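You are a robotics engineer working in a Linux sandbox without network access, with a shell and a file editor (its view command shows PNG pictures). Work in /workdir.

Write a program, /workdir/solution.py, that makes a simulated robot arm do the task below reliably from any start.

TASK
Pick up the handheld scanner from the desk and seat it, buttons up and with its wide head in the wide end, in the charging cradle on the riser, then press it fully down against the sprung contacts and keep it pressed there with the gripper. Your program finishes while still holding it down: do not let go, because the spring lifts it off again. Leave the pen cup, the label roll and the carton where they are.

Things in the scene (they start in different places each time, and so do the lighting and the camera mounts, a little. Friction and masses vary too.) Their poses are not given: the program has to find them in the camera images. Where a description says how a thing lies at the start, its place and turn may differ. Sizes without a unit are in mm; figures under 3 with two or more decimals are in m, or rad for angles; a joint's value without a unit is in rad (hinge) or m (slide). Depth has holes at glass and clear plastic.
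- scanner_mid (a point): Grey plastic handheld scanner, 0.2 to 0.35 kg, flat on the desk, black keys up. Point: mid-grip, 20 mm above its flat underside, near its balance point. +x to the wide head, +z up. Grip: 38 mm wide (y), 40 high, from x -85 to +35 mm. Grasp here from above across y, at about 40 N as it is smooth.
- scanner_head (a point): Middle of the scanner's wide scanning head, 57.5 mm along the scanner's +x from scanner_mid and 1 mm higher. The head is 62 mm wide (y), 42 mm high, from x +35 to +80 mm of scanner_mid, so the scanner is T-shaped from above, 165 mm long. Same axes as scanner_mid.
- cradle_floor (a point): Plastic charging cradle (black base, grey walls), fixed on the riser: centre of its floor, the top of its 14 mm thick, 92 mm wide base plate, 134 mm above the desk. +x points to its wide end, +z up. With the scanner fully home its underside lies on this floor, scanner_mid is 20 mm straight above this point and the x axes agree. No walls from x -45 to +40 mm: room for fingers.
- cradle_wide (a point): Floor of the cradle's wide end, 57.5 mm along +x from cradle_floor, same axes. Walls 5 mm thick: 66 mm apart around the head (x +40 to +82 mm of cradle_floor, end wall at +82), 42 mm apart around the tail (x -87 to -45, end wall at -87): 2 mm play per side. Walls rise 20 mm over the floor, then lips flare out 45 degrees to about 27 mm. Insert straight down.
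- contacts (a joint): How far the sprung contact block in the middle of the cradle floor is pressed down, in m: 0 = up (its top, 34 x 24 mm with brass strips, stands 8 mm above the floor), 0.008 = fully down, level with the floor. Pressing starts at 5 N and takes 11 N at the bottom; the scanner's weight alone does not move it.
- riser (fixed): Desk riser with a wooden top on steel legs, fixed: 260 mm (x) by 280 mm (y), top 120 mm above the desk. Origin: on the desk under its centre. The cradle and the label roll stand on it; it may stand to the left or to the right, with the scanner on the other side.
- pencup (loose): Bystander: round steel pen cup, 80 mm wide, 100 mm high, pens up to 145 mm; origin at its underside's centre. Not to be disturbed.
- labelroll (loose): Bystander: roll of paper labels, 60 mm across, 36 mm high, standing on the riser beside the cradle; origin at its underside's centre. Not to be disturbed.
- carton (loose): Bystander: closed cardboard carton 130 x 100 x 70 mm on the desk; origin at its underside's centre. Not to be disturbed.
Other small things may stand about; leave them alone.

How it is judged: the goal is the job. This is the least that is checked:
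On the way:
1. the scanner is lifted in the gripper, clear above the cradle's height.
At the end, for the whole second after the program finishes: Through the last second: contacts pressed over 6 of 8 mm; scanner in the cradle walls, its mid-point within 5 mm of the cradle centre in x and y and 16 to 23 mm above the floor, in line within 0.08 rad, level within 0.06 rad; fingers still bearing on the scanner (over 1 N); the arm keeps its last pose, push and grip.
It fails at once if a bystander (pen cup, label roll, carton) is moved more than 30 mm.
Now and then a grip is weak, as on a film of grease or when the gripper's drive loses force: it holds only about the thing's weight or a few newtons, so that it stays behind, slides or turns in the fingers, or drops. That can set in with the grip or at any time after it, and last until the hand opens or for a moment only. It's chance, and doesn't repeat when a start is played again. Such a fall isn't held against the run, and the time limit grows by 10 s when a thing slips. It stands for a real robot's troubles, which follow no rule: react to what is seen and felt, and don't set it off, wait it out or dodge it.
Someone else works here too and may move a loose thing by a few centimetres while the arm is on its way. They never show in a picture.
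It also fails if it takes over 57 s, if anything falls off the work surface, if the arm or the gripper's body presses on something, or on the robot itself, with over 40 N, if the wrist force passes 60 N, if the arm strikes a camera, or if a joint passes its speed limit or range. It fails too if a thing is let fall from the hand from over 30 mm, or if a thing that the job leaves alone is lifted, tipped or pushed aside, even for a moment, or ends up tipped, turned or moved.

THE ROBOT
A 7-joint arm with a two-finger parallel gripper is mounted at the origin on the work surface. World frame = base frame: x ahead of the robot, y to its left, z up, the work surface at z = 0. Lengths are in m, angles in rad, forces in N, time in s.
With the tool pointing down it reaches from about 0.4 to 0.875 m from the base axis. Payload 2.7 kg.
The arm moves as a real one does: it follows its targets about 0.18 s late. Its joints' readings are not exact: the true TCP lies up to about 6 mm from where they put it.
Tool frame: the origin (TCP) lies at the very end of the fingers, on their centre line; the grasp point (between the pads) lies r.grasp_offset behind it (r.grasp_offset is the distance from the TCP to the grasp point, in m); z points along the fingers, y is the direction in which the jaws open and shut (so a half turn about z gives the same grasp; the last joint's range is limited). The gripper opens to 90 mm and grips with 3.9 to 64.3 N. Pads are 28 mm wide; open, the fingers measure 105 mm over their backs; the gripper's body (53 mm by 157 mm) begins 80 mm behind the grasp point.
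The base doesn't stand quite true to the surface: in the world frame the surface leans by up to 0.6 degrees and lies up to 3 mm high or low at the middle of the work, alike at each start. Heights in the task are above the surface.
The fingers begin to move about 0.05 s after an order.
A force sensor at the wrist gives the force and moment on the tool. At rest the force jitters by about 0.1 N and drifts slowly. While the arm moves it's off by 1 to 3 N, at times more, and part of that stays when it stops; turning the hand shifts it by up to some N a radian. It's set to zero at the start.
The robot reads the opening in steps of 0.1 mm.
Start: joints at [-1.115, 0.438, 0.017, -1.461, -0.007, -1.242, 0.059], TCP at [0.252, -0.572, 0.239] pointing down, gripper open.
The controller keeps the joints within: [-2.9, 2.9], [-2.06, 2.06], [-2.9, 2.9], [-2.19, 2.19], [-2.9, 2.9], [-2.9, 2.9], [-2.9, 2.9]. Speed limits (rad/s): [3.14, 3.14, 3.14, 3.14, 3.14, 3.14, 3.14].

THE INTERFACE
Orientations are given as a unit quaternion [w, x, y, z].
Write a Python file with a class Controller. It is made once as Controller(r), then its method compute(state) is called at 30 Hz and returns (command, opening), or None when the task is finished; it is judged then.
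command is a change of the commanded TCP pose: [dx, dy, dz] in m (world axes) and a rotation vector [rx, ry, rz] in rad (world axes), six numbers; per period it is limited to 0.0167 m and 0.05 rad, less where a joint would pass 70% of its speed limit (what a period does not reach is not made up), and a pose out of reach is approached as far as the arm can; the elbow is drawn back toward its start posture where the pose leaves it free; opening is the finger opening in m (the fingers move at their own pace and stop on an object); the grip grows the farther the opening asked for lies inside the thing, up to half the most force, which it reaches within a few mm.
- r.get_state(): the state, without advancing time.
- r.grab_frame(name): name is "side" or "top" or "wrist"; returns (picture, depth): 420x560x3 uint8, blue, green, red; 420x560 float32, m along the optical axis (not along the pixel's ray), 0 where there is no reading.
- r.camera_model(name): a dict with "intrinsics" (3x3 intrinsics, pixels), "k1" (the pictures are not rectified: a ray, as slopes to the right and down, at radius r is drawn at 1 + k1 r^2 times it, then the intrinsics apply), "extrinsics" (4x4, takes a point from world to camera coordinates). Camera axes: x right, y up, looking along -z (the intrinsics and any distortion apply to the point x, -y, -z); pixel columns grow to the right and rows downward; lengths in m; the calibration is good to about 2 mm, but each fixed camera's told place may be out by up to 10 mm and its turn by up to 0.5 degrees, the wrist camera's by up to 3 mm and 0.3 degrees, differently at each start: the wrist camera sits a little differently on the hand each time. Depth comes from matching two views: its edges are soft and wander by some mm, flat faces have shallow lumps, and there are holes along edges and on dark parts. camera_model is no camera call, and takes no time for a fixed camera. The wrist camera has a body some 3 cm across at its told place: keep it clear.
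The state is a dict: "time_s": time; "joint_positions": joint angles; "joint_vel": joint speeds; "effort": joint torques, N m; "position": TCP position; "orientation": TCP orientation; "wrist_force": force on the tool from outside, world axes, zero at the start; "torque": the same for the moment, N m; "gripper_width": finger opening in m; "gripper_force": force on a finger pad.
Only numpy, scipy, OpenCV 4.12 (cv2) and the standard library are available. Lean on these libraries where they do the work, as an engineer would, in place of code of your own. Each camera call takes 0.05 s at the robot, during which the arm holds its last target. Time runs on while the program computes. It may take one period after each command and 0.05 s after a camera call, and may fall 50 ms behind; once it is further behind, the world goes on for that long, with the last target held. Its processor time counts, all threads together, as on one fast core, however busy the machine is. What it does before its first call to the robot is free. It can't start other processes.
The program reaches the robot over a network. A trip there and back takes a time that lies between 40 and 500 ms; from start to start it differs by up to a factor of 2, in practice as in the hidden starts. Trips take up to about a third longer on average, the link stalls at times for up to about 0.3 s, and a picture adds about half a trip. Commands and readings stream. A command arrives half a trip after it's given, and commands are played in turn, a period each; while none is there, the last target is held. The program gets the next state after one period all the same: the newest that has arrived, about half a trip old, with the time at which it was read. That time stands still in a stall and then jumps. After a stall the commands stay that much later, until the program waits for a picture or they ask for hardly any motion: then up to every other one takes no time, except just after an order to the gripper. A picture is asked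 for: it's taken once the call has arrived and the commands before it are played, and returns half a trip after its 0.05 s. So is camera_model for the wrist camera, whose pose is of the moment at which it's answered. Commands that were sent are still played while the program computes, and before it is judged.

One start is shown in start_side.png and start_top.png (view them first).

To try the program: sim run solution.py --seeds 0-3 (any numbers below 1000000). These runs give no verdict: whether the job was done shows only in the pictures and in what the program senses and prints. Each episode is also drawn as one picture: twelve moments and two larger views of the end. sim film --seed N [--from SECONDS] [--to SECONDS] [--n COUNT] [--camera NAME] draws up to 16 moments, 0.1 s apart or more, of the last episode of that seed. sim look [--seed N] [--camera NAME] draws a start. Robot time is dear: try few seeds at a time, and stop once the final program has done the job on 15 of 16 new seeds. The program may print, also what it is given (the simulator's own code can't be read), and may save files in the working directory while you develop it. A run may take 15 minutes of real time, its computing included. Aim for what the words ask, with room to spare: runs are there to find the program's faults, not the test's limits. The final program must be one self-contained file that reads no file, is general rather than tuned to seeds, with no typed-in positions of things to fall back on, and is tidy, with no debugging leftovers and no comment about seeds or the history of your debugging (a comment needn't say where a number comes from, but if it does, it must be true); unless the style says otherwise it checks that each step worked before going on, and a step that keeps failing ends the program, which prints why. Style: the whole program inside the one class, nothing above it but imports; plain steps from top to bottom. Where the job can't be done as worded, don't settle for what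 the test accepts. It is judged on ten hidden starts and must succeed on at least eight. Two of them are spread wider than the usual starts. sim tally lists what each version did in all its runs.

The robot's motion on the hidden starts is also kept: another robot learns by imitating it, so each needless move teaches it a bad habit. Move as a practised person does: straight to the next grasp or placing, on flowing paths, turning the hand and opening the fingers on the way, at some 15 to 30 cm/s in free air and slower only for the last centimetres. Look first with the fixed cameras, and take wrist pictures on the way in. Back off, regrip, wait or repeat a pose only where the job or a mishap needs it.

View /workdir/start_side.png

View /workdir/start_top.png

```bash
cd /workdir; ls -la; sim --help; python3 -c "import cv2,scipy,numpy;print(cv2.__version__,scipy.__version__,numpy.__version__)"; nproc; python3 -c "import matplotlib"
```

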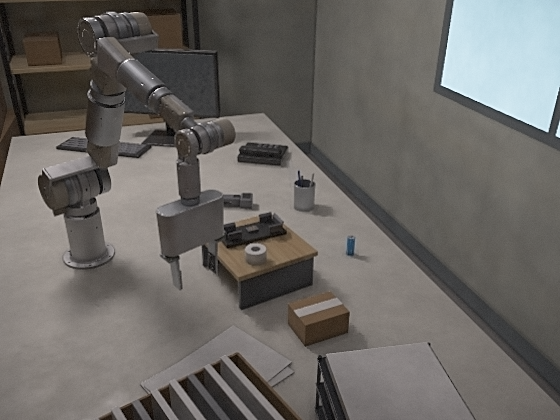

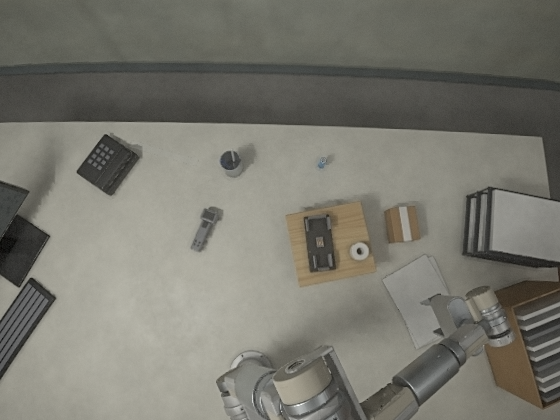

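```text
total 608
drwxr-xr-x  3 agent agent   4096 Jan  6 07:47 .
drwxr-xr-x 23 root  root    4096 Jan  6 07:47 ..
drwxr-xr-x  2 agent agent   4096 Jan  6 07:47 pics
-rw-r--r--  1 agent agent 323168 Jan  1  1970 start_side.png
-rw-r--r--  1 agent agent 285320 Jan  1  1970 start_top.png
usage: sim [-h] {run,look,film,tally} ...

positional arguments:
  {run,look,film,tally}

options:
  -h, --help            show this help message and exit
4.12.0 1.16.1 2.3.5
4
Traceback (most recent call last):
  File "<string>", line 1, in <module>
    import matplotlib
ModuleNotFoundError: No module named 'matplotlib'
```

```bash
cd /workdir; for c in run look film tally; do sim $c --help; done; ls pics; for s in 1 2 3 4 5 6; do sim look --seed $s --camera top; done; sim look --seed 1 --camera wrist
```

```text
usage: sim run [-h] [--seeds SEEDS] [--film] program

positional arguments:
  program

options:
  -h, --help     show this help message and exit
  --seeds SEEDS
  --film
usage: sim look [-h] [--seed SEED] [--camera CAMERA]

options:
  -h, --help       show this help message and exit
  --seed SEED
  --camera CAMERA
usage: sim film [-h] [--seed SEED] [--from START] [--to STOP] [--n N]
                [--camera CAMERA]

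options:
  -h, --help       show this help message and exit
  --seed SEED
  --from START
  --to STOP
  --n N
  --camera CAMERA
usage: sim tally [-h] [program]

positional arguments:
  program

options:
  -h, --help  show this help message and exit
picture: /workdir/pics/look_1.png
picture: /workdir/pics/look_2.png
picture: /workdir/pics/look_3.png
picture: /workdir/pics/look_4.png
picture: /workdir/pics/look_5.png
picture: /workdir/pics/look_6.png
picture: /workdir/pics/look_7.png
```

```bash
cd /workdir; python3 -c "
import cv2,numpy as np
I=[cv2.imread(f'pics/look_{i}.png') for i in range(1,8)]
print([i.shape for i in I])
cv2.imwrite('m.png',np.vstack([np.hstack(I[0:3]),np.hstack(I[3:6])]))"
```

View /workdir/m.png

View /workdir/pics/look_7.png

```text
[(420, 560, 3), (420, 560, 3), (420, 560, 3), (420, 560, 3), (420, 560, 3), (420, 560, 3), (420, 560, 3)]
```

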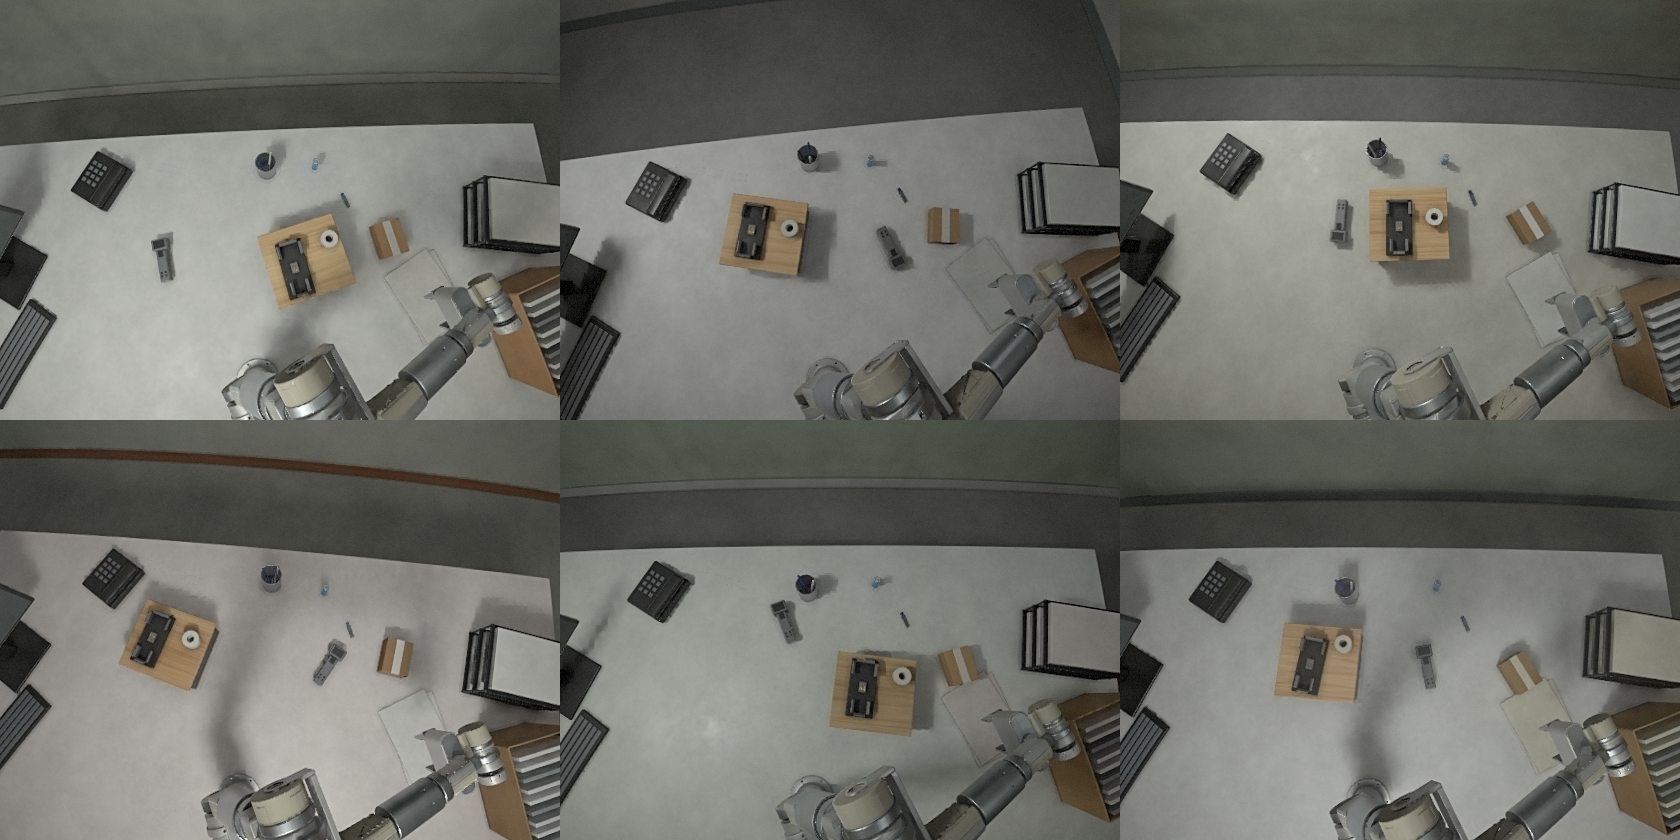

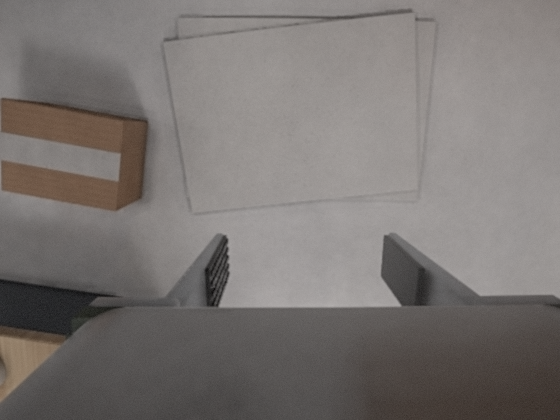

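```bash
cd /workdir; mkdir -p d; cat > probe0.py <<'E'
import numpy as np, pickle, time, os
class Controller:
    def __init__(s,r):
        s.r=r; D={}
        print([a for a in dir(r) if not a.startswith('_')], r.grasp_offset)
        print(r.get_state())
        for n in ('top','side','wrist'):
            D[n]=(r.grab_frame(n),r.camera_model(n)); print(n,r.get_state()['time_s'])
        D['state']=r.get_state()
        k=len([f for f in os.listdir('d') if f.startswith('s0_')])
        pickle.dump(D,open(f'd/s0_{k}.pkl','wb'))
        if k==0:
            for n in ('top','side','wrist'): print(n,D[n][1])
    def compute(s,st): return None
E
sim run probe0.py --seeds 0-5; ls d
```

```text
seed 0: ran (1.92 s)
  peaks (forces smoothed over 0.04 s; joint_speed as a share of its limit): {'wrist_N': 0.01, 'joint_speed': 0.0}
  printed:
    ['Unreachable', 'camera_model', 'get_state', 'grab_frame', 'grasp_offset'] 0.0115
    {'time_s': 0.0, 'joint_positions': array([-1.1149113 ,  0.43925837,  0.01656306, -1.46225372, -0.00727638,
           -1.2418011 ,  0.0585062 ]), 'joint_vel': array([-8.40996213e-04, -2.62660752e-04, -9.28781149e-04, -7.13847448e-04,
            2.27291513e-04,  2.20078974e-03, -6.21765196e-05]), 'effort': array([ 1.27150688e-01, -3.67218770e+01, -9.81536894e-01,  1.13646756e+01,
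           -5.33215027e-01, -2.60497825e-02,  4.36973258e-02]), 'position': array([ 0.25173272, -0.57161167,  0.23762416]), 'orientation': array([-4.81869808e-04,  8.37539240e-01, -5.46376544e-01, -6.80115735e-04]), 'wrist_force': array([0., 0., 0.]), 'torque': array([-0.00135259, -0.0008749 , -0.00203451]), 'gripper_force': 0.0, 'gripper_width': 0.089622}
    top 0.1333
    side 0.3083
    wrist 0.575
seed 1: ran (1.89 s)
  peaks (forces smoothed over 0.04 s; joint_speed as a share of its limit): {'wrist_N': 0.01, 'joint_speed': 0.0}
  printed:
    ['Unreachable', 'camera_model', 'get_state', 'grab_frame', 'grasp_offset'] 0.0115
    {'time_s': 0.0, 'joint_positions': array([-1.1149073 ,  0.43926203,  0.01655748, -1.4622577 , -0.00727525,
           -1.24179051,  0.0584983 ]), 'joint_vel': array([-7.08469338e-04,  7.39100603e-05,  8.00289331e-04,  7.01750456e-05,
            3.41053476e-04,  1.51287179e-03,  1.97467785e-04]), 'effort': array([ 1.33518779e-01, -3.66744924e+01, -9.58757368e-01,  1.14210817e+01,
           -4.91005386e-01, -7.85075899e-03,  4.29554097e-02]), 'position': array([ 0.25173295, -0.57161283,  0.23762041]), 'orientation': array([-4.80620626e-04,  8.37541021e-01, -5.46373815e-01, -6.79163218e-04]), 'wrist_force': array([0., 0., 0.]), 'torque': array([ 0.00200767, -0.00459346,  0.00135902]), 'gripper_force': 0.0, 'gripper_width': 0.089622}
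    top 0.125
    side 0.3
    wrist 0.55
    top {'intrinsics': array([[321.47480018,   0.        , 282.5986623 ],
           [  0.        , 321.47480018, 209.32517268],
           [  0.        ,   0.        ,   1.        ]]), 'k1': -0.07653488164325245, 'extrinsics': array([[-4.08773288e-02, -9.99132490e-01, -7.95687360e-03,
            -7.59737346e-02],
           [ 9.78568282e-01, -4.16420306e-02,  2.01668190e-01,
            -6.14906520e-01],
           [-2.01824581e-01,  4.57312781e-04,  9.79421579e-01,
            -1.14231662e+00],
           [ 0.00000000e+00,  0.00000000e+00,  0.00000000e+00,
             1.00000000e+00]])}
    side {'intrinsics': array([[552.1671926 ,   0.        , 275.25079867],
           [  0.        , 552.1671926 , 214.09629881],
           [  0.        ,   0.        ,   1.        ]]), 'k1': 0.0396219027981181, 'extrinsics': array([[ 0.94107942, -0.33699259, -0.02838153, -0.60916794],
           [ 0.18665949,  0.44760887,  0.87453104, -0.14781084],
           [-0.28200665, -0.82830085,  0.48413836, -1.76304222],
           [ 0.        ,  0.        ,  0.        ,  1.        ]])}
    wrist {'intrinsics': array([[324.83160324,   0.        , 278.8638063 ],
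           [  0.        , 324.83160324, 209.66989906],
           [  0.        ,   0.        ,   1.        ]]), 'k1': -0.03416746144385426, 'extrinsics': array([[-0.91562056, -0.40204106, -0.0014028 ,  0.01695174],
           [ 0.39132411, -0.89040228, -0.23248488, -0.57702735],
           [ 0.09221942, -0.21341688,  0.972599  , -0.56716214],
           [ 0.        ,  0.        ,  0.        ,  1.        ]])}
seed 2: ran (2.04 s)
  peaks (forces smoothed over 0.04 s; joint_speed as a share of its limit): {'wrist_N': 0.01, 'joint_speed': 0.0}
  printed:
    ['Unreachable', 'camera_model', 'get_state', 'grab_frame', 'grasp_offset'] 0.0115
    {'time_s': 0.0, 'joint_positions': array([-1.11490192,  0.43926217,  0.01656005, -1.46225409, -0.00727961,
           -1.2417873 ,  0.05850096]), 'joint_vel': array([ 6.30233404e-04,  4.35504928e-04,  3.64901632e-04, -1.37455425e-03,
            2.29176099e-04,  1.05044574e-03, -8.26777517e-05]), 'effort': array([ 1.26295851e-01, -3.67179861e+01, -1.02957747e+00,  1.13641588e+01,
           -5.20233498e-01, -2.28338540e-02, -7.55665953e-03]), 'position': array([ 0.25173751, -0.57161418,  0.23762188]), 'orientation': array([-4.77638067e-04,  8.37542781e-01, -5.46371122e-01, -6.77009138e-04]), 'wrist_force': array([0., 0., 0.]), 'torque': array([ 0.00050563,  0.00263788, -0.00143669]), 'gripper_force': 0.0, 'gripper_width': 0.089622}
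    top 0.1583
    side 0.375
    wrist 0.6917
seed 3: ran (1.86 s)
  peaks (forces smoothed over 0.04 s; joint_speed as a share of its limit): {'wrist_N': 0.01, 'joint_speed': 0.0}
  printed:
    ['Unreachable', 'camera_model', 'get_state', 'grab_frame', 'grasp_offset'] 0.0115
    {'time_s': 0.0, 'joint_positions': array([-1.1149058 ,  0.43926145,  0.01655606, -1.46225455, -0.00726987,
           -1.24179262,  0.05850222]), 'joint_vel': array([ 0.00015717,  0.00061437, -0.00035706, -0.00116354, -0.0002099 ,
            0.00027352, -0.00020086]), 'effort': array([ 1.74403617e-01, -3.66977512e+01, -1.00483847e+00,  1.13208846e+01,
           -5.21465412e-01,  4.66938301e-03,  5.28447877e-02]), 'position': array([ 0.25173485, -0.57161258,  0.23762191]), 'orientation': array([-4.82158539e-04,  8.37539525e-01, -5.46376109e-01, -6.77351331e-04]), 'wrist_force': array([0., 0., 0.]), 'torque': array([-0.00133619, -0.00185755, -0.00284052]), 'gripper_force': 0.0, 'gripper_width': 0.089622}
    top 0.125
    side 0.2917
    wrist 0.525
seed 4: ran (2.02 s)
  peaks (forces smoothed over 0.04 s; joint_speed as a share of its limit): {'wrist_N': 0.01, 'joint_speed': 0.0}
  printed:
    ['Unreachable', 'camera_model', 'get_state', 'grab_frame', 'grasp_offset'] 0.0115
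    {'time_s': 0.0, 'joint_positions': array([-1.11490636,  0.4392622 ,  0.01655892, -1.46225134, -0.00727442,
           -1.24179289,  0.05849354]), 'joint_vel': array([-0.00019675, -0.00028978, -0.00059428, -0.00050011,  0.00013769,
            0.00064341, -0.00020321]), 'effort': array([ 1.43300653e-01, -3.67563347e+01, -1.02215435e+00,  1.13728486e+01,
           -5.43021275e-01,  3.95470668e-02, -1.90355838e-02]), 'position': array([ 0.2517355 , -0.57161419,  0.23762283]), 'orientation': array([-4.80276044e-04,  8.37542850e-01, -5.46371014e-01, -6.77157312e-04]), 'wrist_force': array([0., 0., 0.]), 'torque': array([ 0.00527602, -0.00378946,  0.00566585]), 'gripper_force': 0.0, 'gripper_width': 0.089622}
    top 0.1583
    side 0.3667
    wrist 0.675
seed 5: ran (1.81 s)
  peaks (forces smoothed over 0.04 s; joint_speed as a share of its limit): {'wrist_N': 0.01, 'joint_speed': 0.0}
  printed:
    ['Unreachable', 'camera_model', 'get_state', 'grab_frame', 'grasp_offset'] 0.0115
    {'time_s': 0.0, 'joint_positions': array([-1.11490549,  0.43925796,  0.01655788, -1.46226065, -0.00727366,
           -1.24179792,  0.05849233]), 'joint_vel': array([-3.79233461e-04, -6.90678151e-04,  9.73768970e-05, -7.27975283e-04,
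            1.89578076e-04, -3.18076182e-04, -7.28662847e-04]), 'effort': array([ 1.63064670e-01, -3.67678436e+01, -9.78725575e-01,  1.12990737e+01,
           -5.51571946e-01, -3.46017538e-02,  6.30342830e-02]), 'position': array([ 0.25173294, -0.57160871,  0.23762167]), 'orientation': array([-4.82882247e-04,  8.37543107e-01, -5.46370613e-01, -6.81486325e-04]), 'wrist_force': array([0., 0., 0.]), 'torque': array([-0.00044588,  0.00119349,  0.00191318]), 'gripper_force': 0.0, 'gripper_width': 0.089622}
    top 0.1167
    side 0.2667
    wrist 0.475
6 run
s0_0.pkl
s0_1.pkl
s0_2.pkl
s0_3.pkl
s0_4.pkl
s0_5.pkl
```

```bash
cd /workdir; cat > u.py <<'E'
import numpy as np, cv2, pickle
from scipy.spatial.transform import Rotation as Rot
np.set_printoptions(precision=4,suppress=True,linewidth=160)
def cloud(dep,m):
    K=m['intrinsics'];v,u=np.mgrid[:420,:560]
    xd=(u-K[0,2])/K[0,0];yd=(v-K[1,2])/K[1,1];x,y=xd,yd
    for _ in range(6):
        f=1+m['k1']*(x*x+y*y);x=xd/f;y=yd/f
    P=np.stack([x*dep,-y*dep,-dep],-1);T=np.linalg.inv(m['extrinsics'])
    return P@T[:3,:3].T+T[:3,3]
def col(z,lo,hi,ok):
    c=cv2.applyColorMap(np.clip((z-lo)/(hi-lo)*255,0,255).astype(np.uint8),cv2.COLORMAP_TURBO);c[~ok]=0;return c
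E
python3 -c "
from u import *
rows=[]
for k in range(6):
    D=pickle.load(open(f'd/s0_{k}.pkl','rb'))
    st=D['state'];H=np.eye(4);H[:3,:3]=Rot.from_quat(st['orientation'],scalar_first=True).as_matrix();H[:3,3]=st['position']
    print(np.linalg.inv(H)@np.linalg.inv(D['wrist'][1]['extrinsics']))
    print([np.linalg.inv(D[n][1]['extrinsics'])[:3,3] for n in ('top','side')], D['wrist'][1]['intrinsics'][0,0])
    if k<3:
      r=[]
      for n in ('top','side','wrist'):
        (im,dep),m=D[n];P=cloud(dep,m);r.append(col(P[...,2],-.02,.18,dep>0))
      rows.append(np.hstack(r))
cv2.imwrite('m.png',np.vstack(rows))
rows=[]
for k in range(4):
    D=pickle.load(open(f'd/s0_{k}.pkl','rb'));(im,dep),m=D['top'];P=cloud(dep,m)
    rows.append(np.hstack([im[170:320,120:400],col(P[...,2],-.02,.18,dep>0)[170:320,120:400]]))
cv2.imwrite('m2.png',cv2.resize(np.vstack(rows),None,fx=3,fy=3,interpolation=cv2.INTER_CUBIC))
"
```

View /workdir/m.png

View /workdir/m2.png

```text
[[-0.001   0.973   0.2309  0.0682]
 [ 1.      0.0006  0.0015 -0.0156]
 [ 0.0013  0.2309 -0.973  -0.18  ]
 [ 0.      0.      0.      1.    ]]
[array([ 0.3681, -0.101 ,  1.2422]), array([ 0.1037, -1.5995,  0.9655])] 324.8316032379802
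[[-0.001   0.973   0.2309  0.0682]
 [ 1.      0.0006  0.0015 -0.0156]
 [ 0.0013  0.2309 -0.973  -0.18  ]
 [ 0.      0.      0.      1.    ]]
[array([ 0.3956, -0.1025,  1.2519]), array([ 0.0834, -1.5857,  0.9533])] 324.8316032379802
[[-0.001   0.973   0.2309  0.0682]
 [ 1.      0.0007  0.0015 -0.0156]
 [ 0.0013  0.2309 -0.973  -0.18  ]
 [ 0.      0.      0.      1.    ]]
[array([ 0.3831, -0.0859,  1.2519]), array([ 0.1012, -1.593 ,  0.988 ])] 324.8316032379802
[[-0.001   0.973   0.2309  0.0682]
 [ 1.      0.0006  0.0015 -0.0156]
 [ 0.0013  0.2309 -0.973  -0.18  ]
 [ 0.      0.      0.      1.    ]]
[array([ 0.3904, -0.1131,  1.2243]), array([ 0.1039, -1.6134,  0.9507])] 324.8316032379802
[[-0.001   0.973   0.2309  0.0682]
 [ 1.      0.0006  0.0015 -0.0156]
 [ 0.0013  0.2309 -0.973  -0.18  ]
 [ 0.      0.      0.      1.    ]]
[array([ 0.3801, -0.0905,  1.2326]), array([ 0.0845, -1.6031,  0.9733])] 324.8316032379802
[[-0.001   0.973   0.2309  0.0682]
 [ 1.      0.0007  0.0015 -0.0156]
 [ 0.0013  0.2309 -0.973  -0.18  ]
 [ 0.      0.      0.      1.    ]]
[array([ 0.37  , -0.1147,  1.2439]), array([ 0.1192, -1.6279,  0.9802])] 324.8316032379802
```

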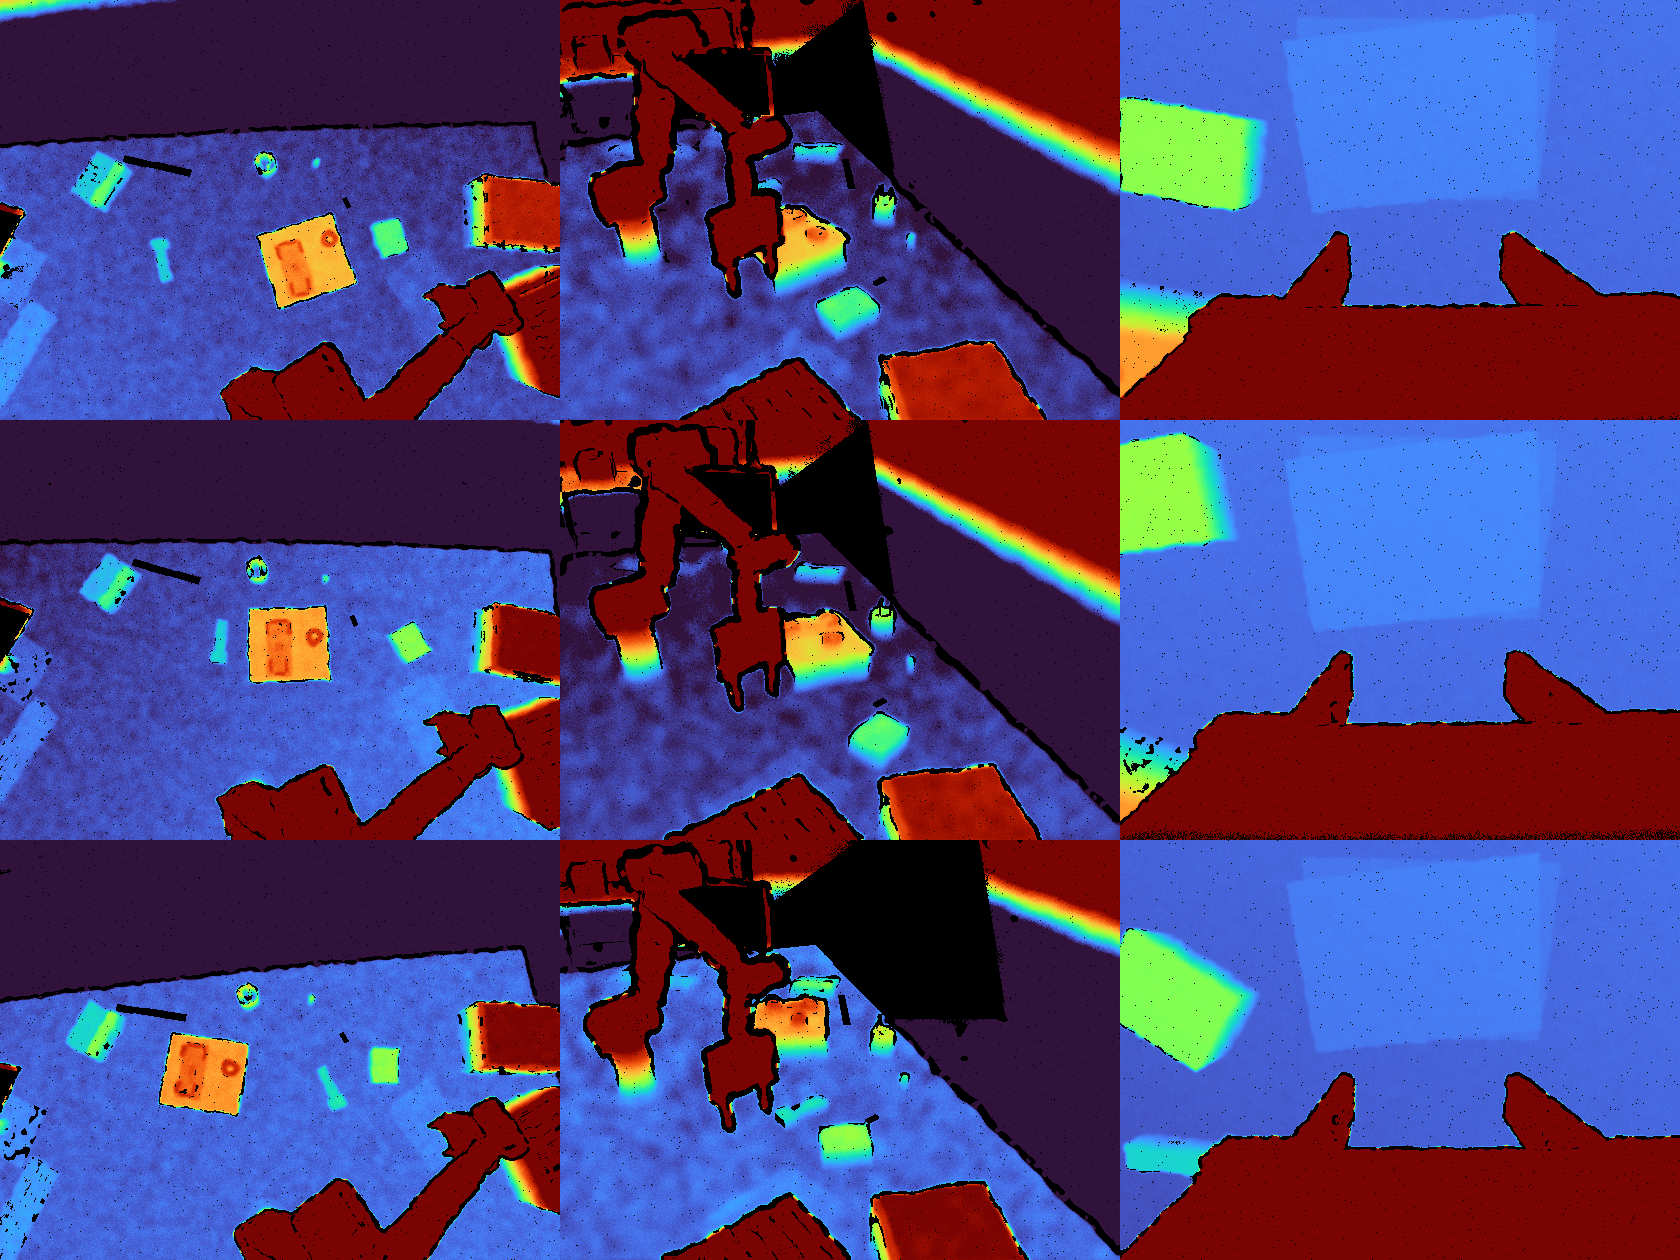

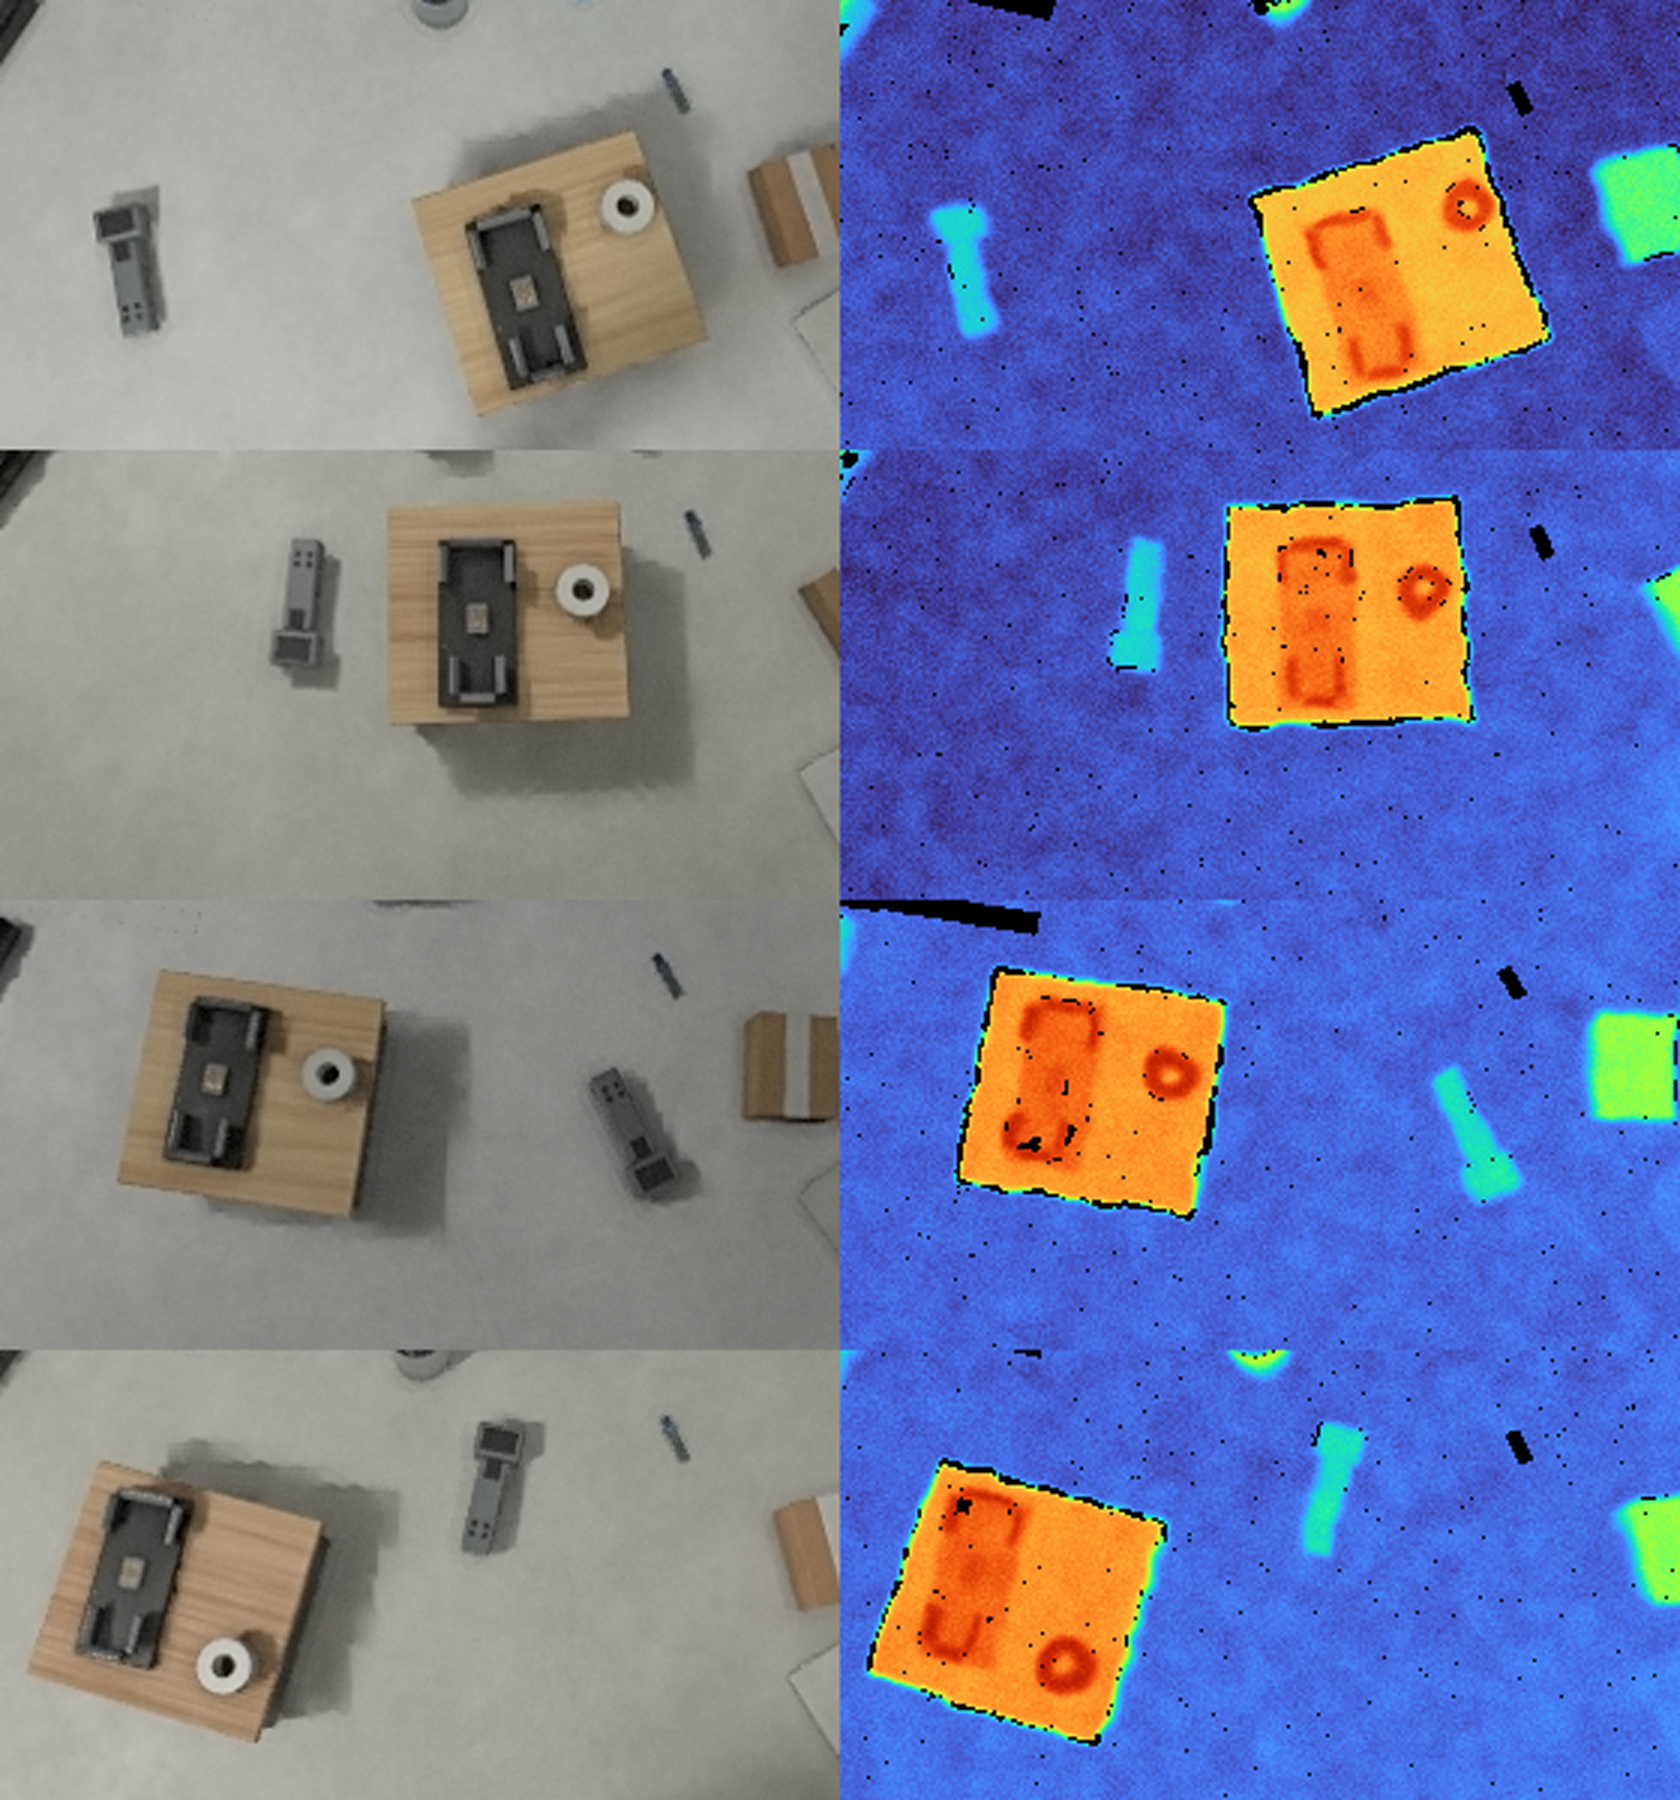

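```bash
cd /workdir; cat > c.py <<'E'
from u import *
def desk(P,ok):
    m=ok&(abs(P[...,2])<.025)&(P[...,0]>.25)&(P[...,0]<.85)&(abs(P[...,1])<.5)
    Q=P[m][::7];A=np.c_[Q[:,:2],np.ones(len(Q))];k=np.ones(len(Q),bool)
    for t in (.008,.005,.004):
        c=np.linalg.lstsq(A[k],Q[k,2],rcond=None)[0];k=abs(A@c-Q[:,2])<t
    return c
def coarse(im,dep,m,verbose=False):
    P=cloud(dep,m);ok=dep>0;c=desk(P,ok);h=P[...,2]-P[...,:2]@c[:2]-c[2]
    out={}
    for name,lo,hi,L,W in(('s',.025,.055,.165,.06),('c',.128,.18,.195,.092)):
        n,lab=cv2.connectedComponents((ok&(h>lo)&(h<hi)).astype(np.uint8));best=9
        for i in np.nonzero(np.bincount(lab.ravel())>150)[0][1:]:
            Q=P[lab==i][:,:2];H=h[lab==i]
            cen,(a,b),ang=cv2.minAreaRect(Q.astype(np.float32))
            e=abs(max(a,b)-L)+abs(min(a,b)-W)
            if e<best:
                best=e;w,V=np.linalg.eigh(np.cov(Q.T));ax=V[:,1];u=(Q-cen)@ax;v=(Q-cen)@V[:,0]
                k=H>(.142 if name=='c' else 0)
                if np.std(v[k&(u>.04)])<np.std(v[k&(u<-.04)]):ax=-ax
                out[name]=(np.array(cen)+.0025*ax,np.arctan2(ax[1],ax[0]),a,b)
    return out,c,P,h
if __name__=='__main__':
  for k in range(6):
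    D=pickle.load(open(f'd/s0_{k}.pkl','rb'));(im,dep),m=D['top']
    o,c,P,h=coarse(im,dep,m);print(c,o)
    s,yaw=o['s'][:2];T=P[(dep>0)&(h>.09)][:,:2]-s
    u=T@[np.cos(yaw),np.sin(yaw)];v=T@[-np.sin(yaw),np.cos(yaw)]
    print('  clearance',np.hypot(np.maximum(abs(u)-.0265,0),np.maximum(abs(v)-.0785,0)).min())
E
python3 c.py
```

```text
[-0.0082  0.0027 -0.0012] {'s': (array([0.4504, 0.3603]), np.float64(0.20327803608262668), 0.16559332609176636, 0.06843721866607666), 'c': (array([ 0.3947, -0.1315]), np.float64(0.26132945887877396), 0.20187267661094666, 0.09935542196035385)}
  clearance 0.29528352018029735
[-0.0047 -0.0101  0.0009] {'s': (array([0.5484, 0.1434]), np.float64(3.1062722306378685), 0.061639487743377686, 0.16622157394886017), 'c': (array([ 0.5254, -0.085 ]), np.float64(0.025896142724214026), 0.20897865295410156, 0.09563196450471878)}
  clearance 0.036496627486138994
[-0.0009 -0.0021  0.0047] {'s': (array([ 0.4586, -0.2774]), np.float64(-2.8305415740573445), 0.16955432295799255, 0.06474296003580093), 'c': (array([0.5754, 0.212 ]), np.float64(-0.21864168015588106), 0.10503067821264267, 0.20456470549106598)}
  clearance 0.14909716033930104
[-0.0071 -0.0017  0.0092] {'s': (array([ 0.6025, -0.1261]), np.float64(-0.26142179744734145), 0.05436742305755615, 0.16398020088672638), 'c': (array([0.4972, 0.2889]), np.float64(-0.1936656907608198), 0.10176917910575867, 0.20019322633743286)}
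  clearance 0.13222733006523554
[-0.0047 -0.0038 -0.0064] {'s': (array([0.654 , 0.1041]), np.float64(0.387721692895421), 0.1677546203136444, 0.060718003660440445), 'c': (array([ 0.3972, -0.1805]), np.float64(-0.12620523972924724), 0.10293847322463989, 0.20170317590236664)}
  clearance 0.08472913046842213
[-0.0072 -0.0033 -0.0065] {'s': (array([ 0.5001, -0.298 ]), np.float64(-0.5202903648720633), 0.06000419333577156, 0.1665920466184616), 'c': (array([0.5343, 0.362 ]), np.float64(-0.21244423870162035), 0.11141505837440491, 0.2101723551750183)}
  clearance 0.18108689184828317
numpy/_core/_methods.py:222: RuntimeWarning: Degrees of freedom <= 0 for slice
  ret = _var(a, axis=axis, dtype=dtype, out=out, ddof=ddof,
numpy/_core/_methods.py:180: RuntimeWarning: invalid value encountered in divide
  arrmean = um.true_divide(arrmean, div, out=arrmean,
numpy/_core/_methods.py:214: RuntimeWarning: invalid value encountered in scalar divide
  ret = ret.dtype.type(ret / rcount)
```

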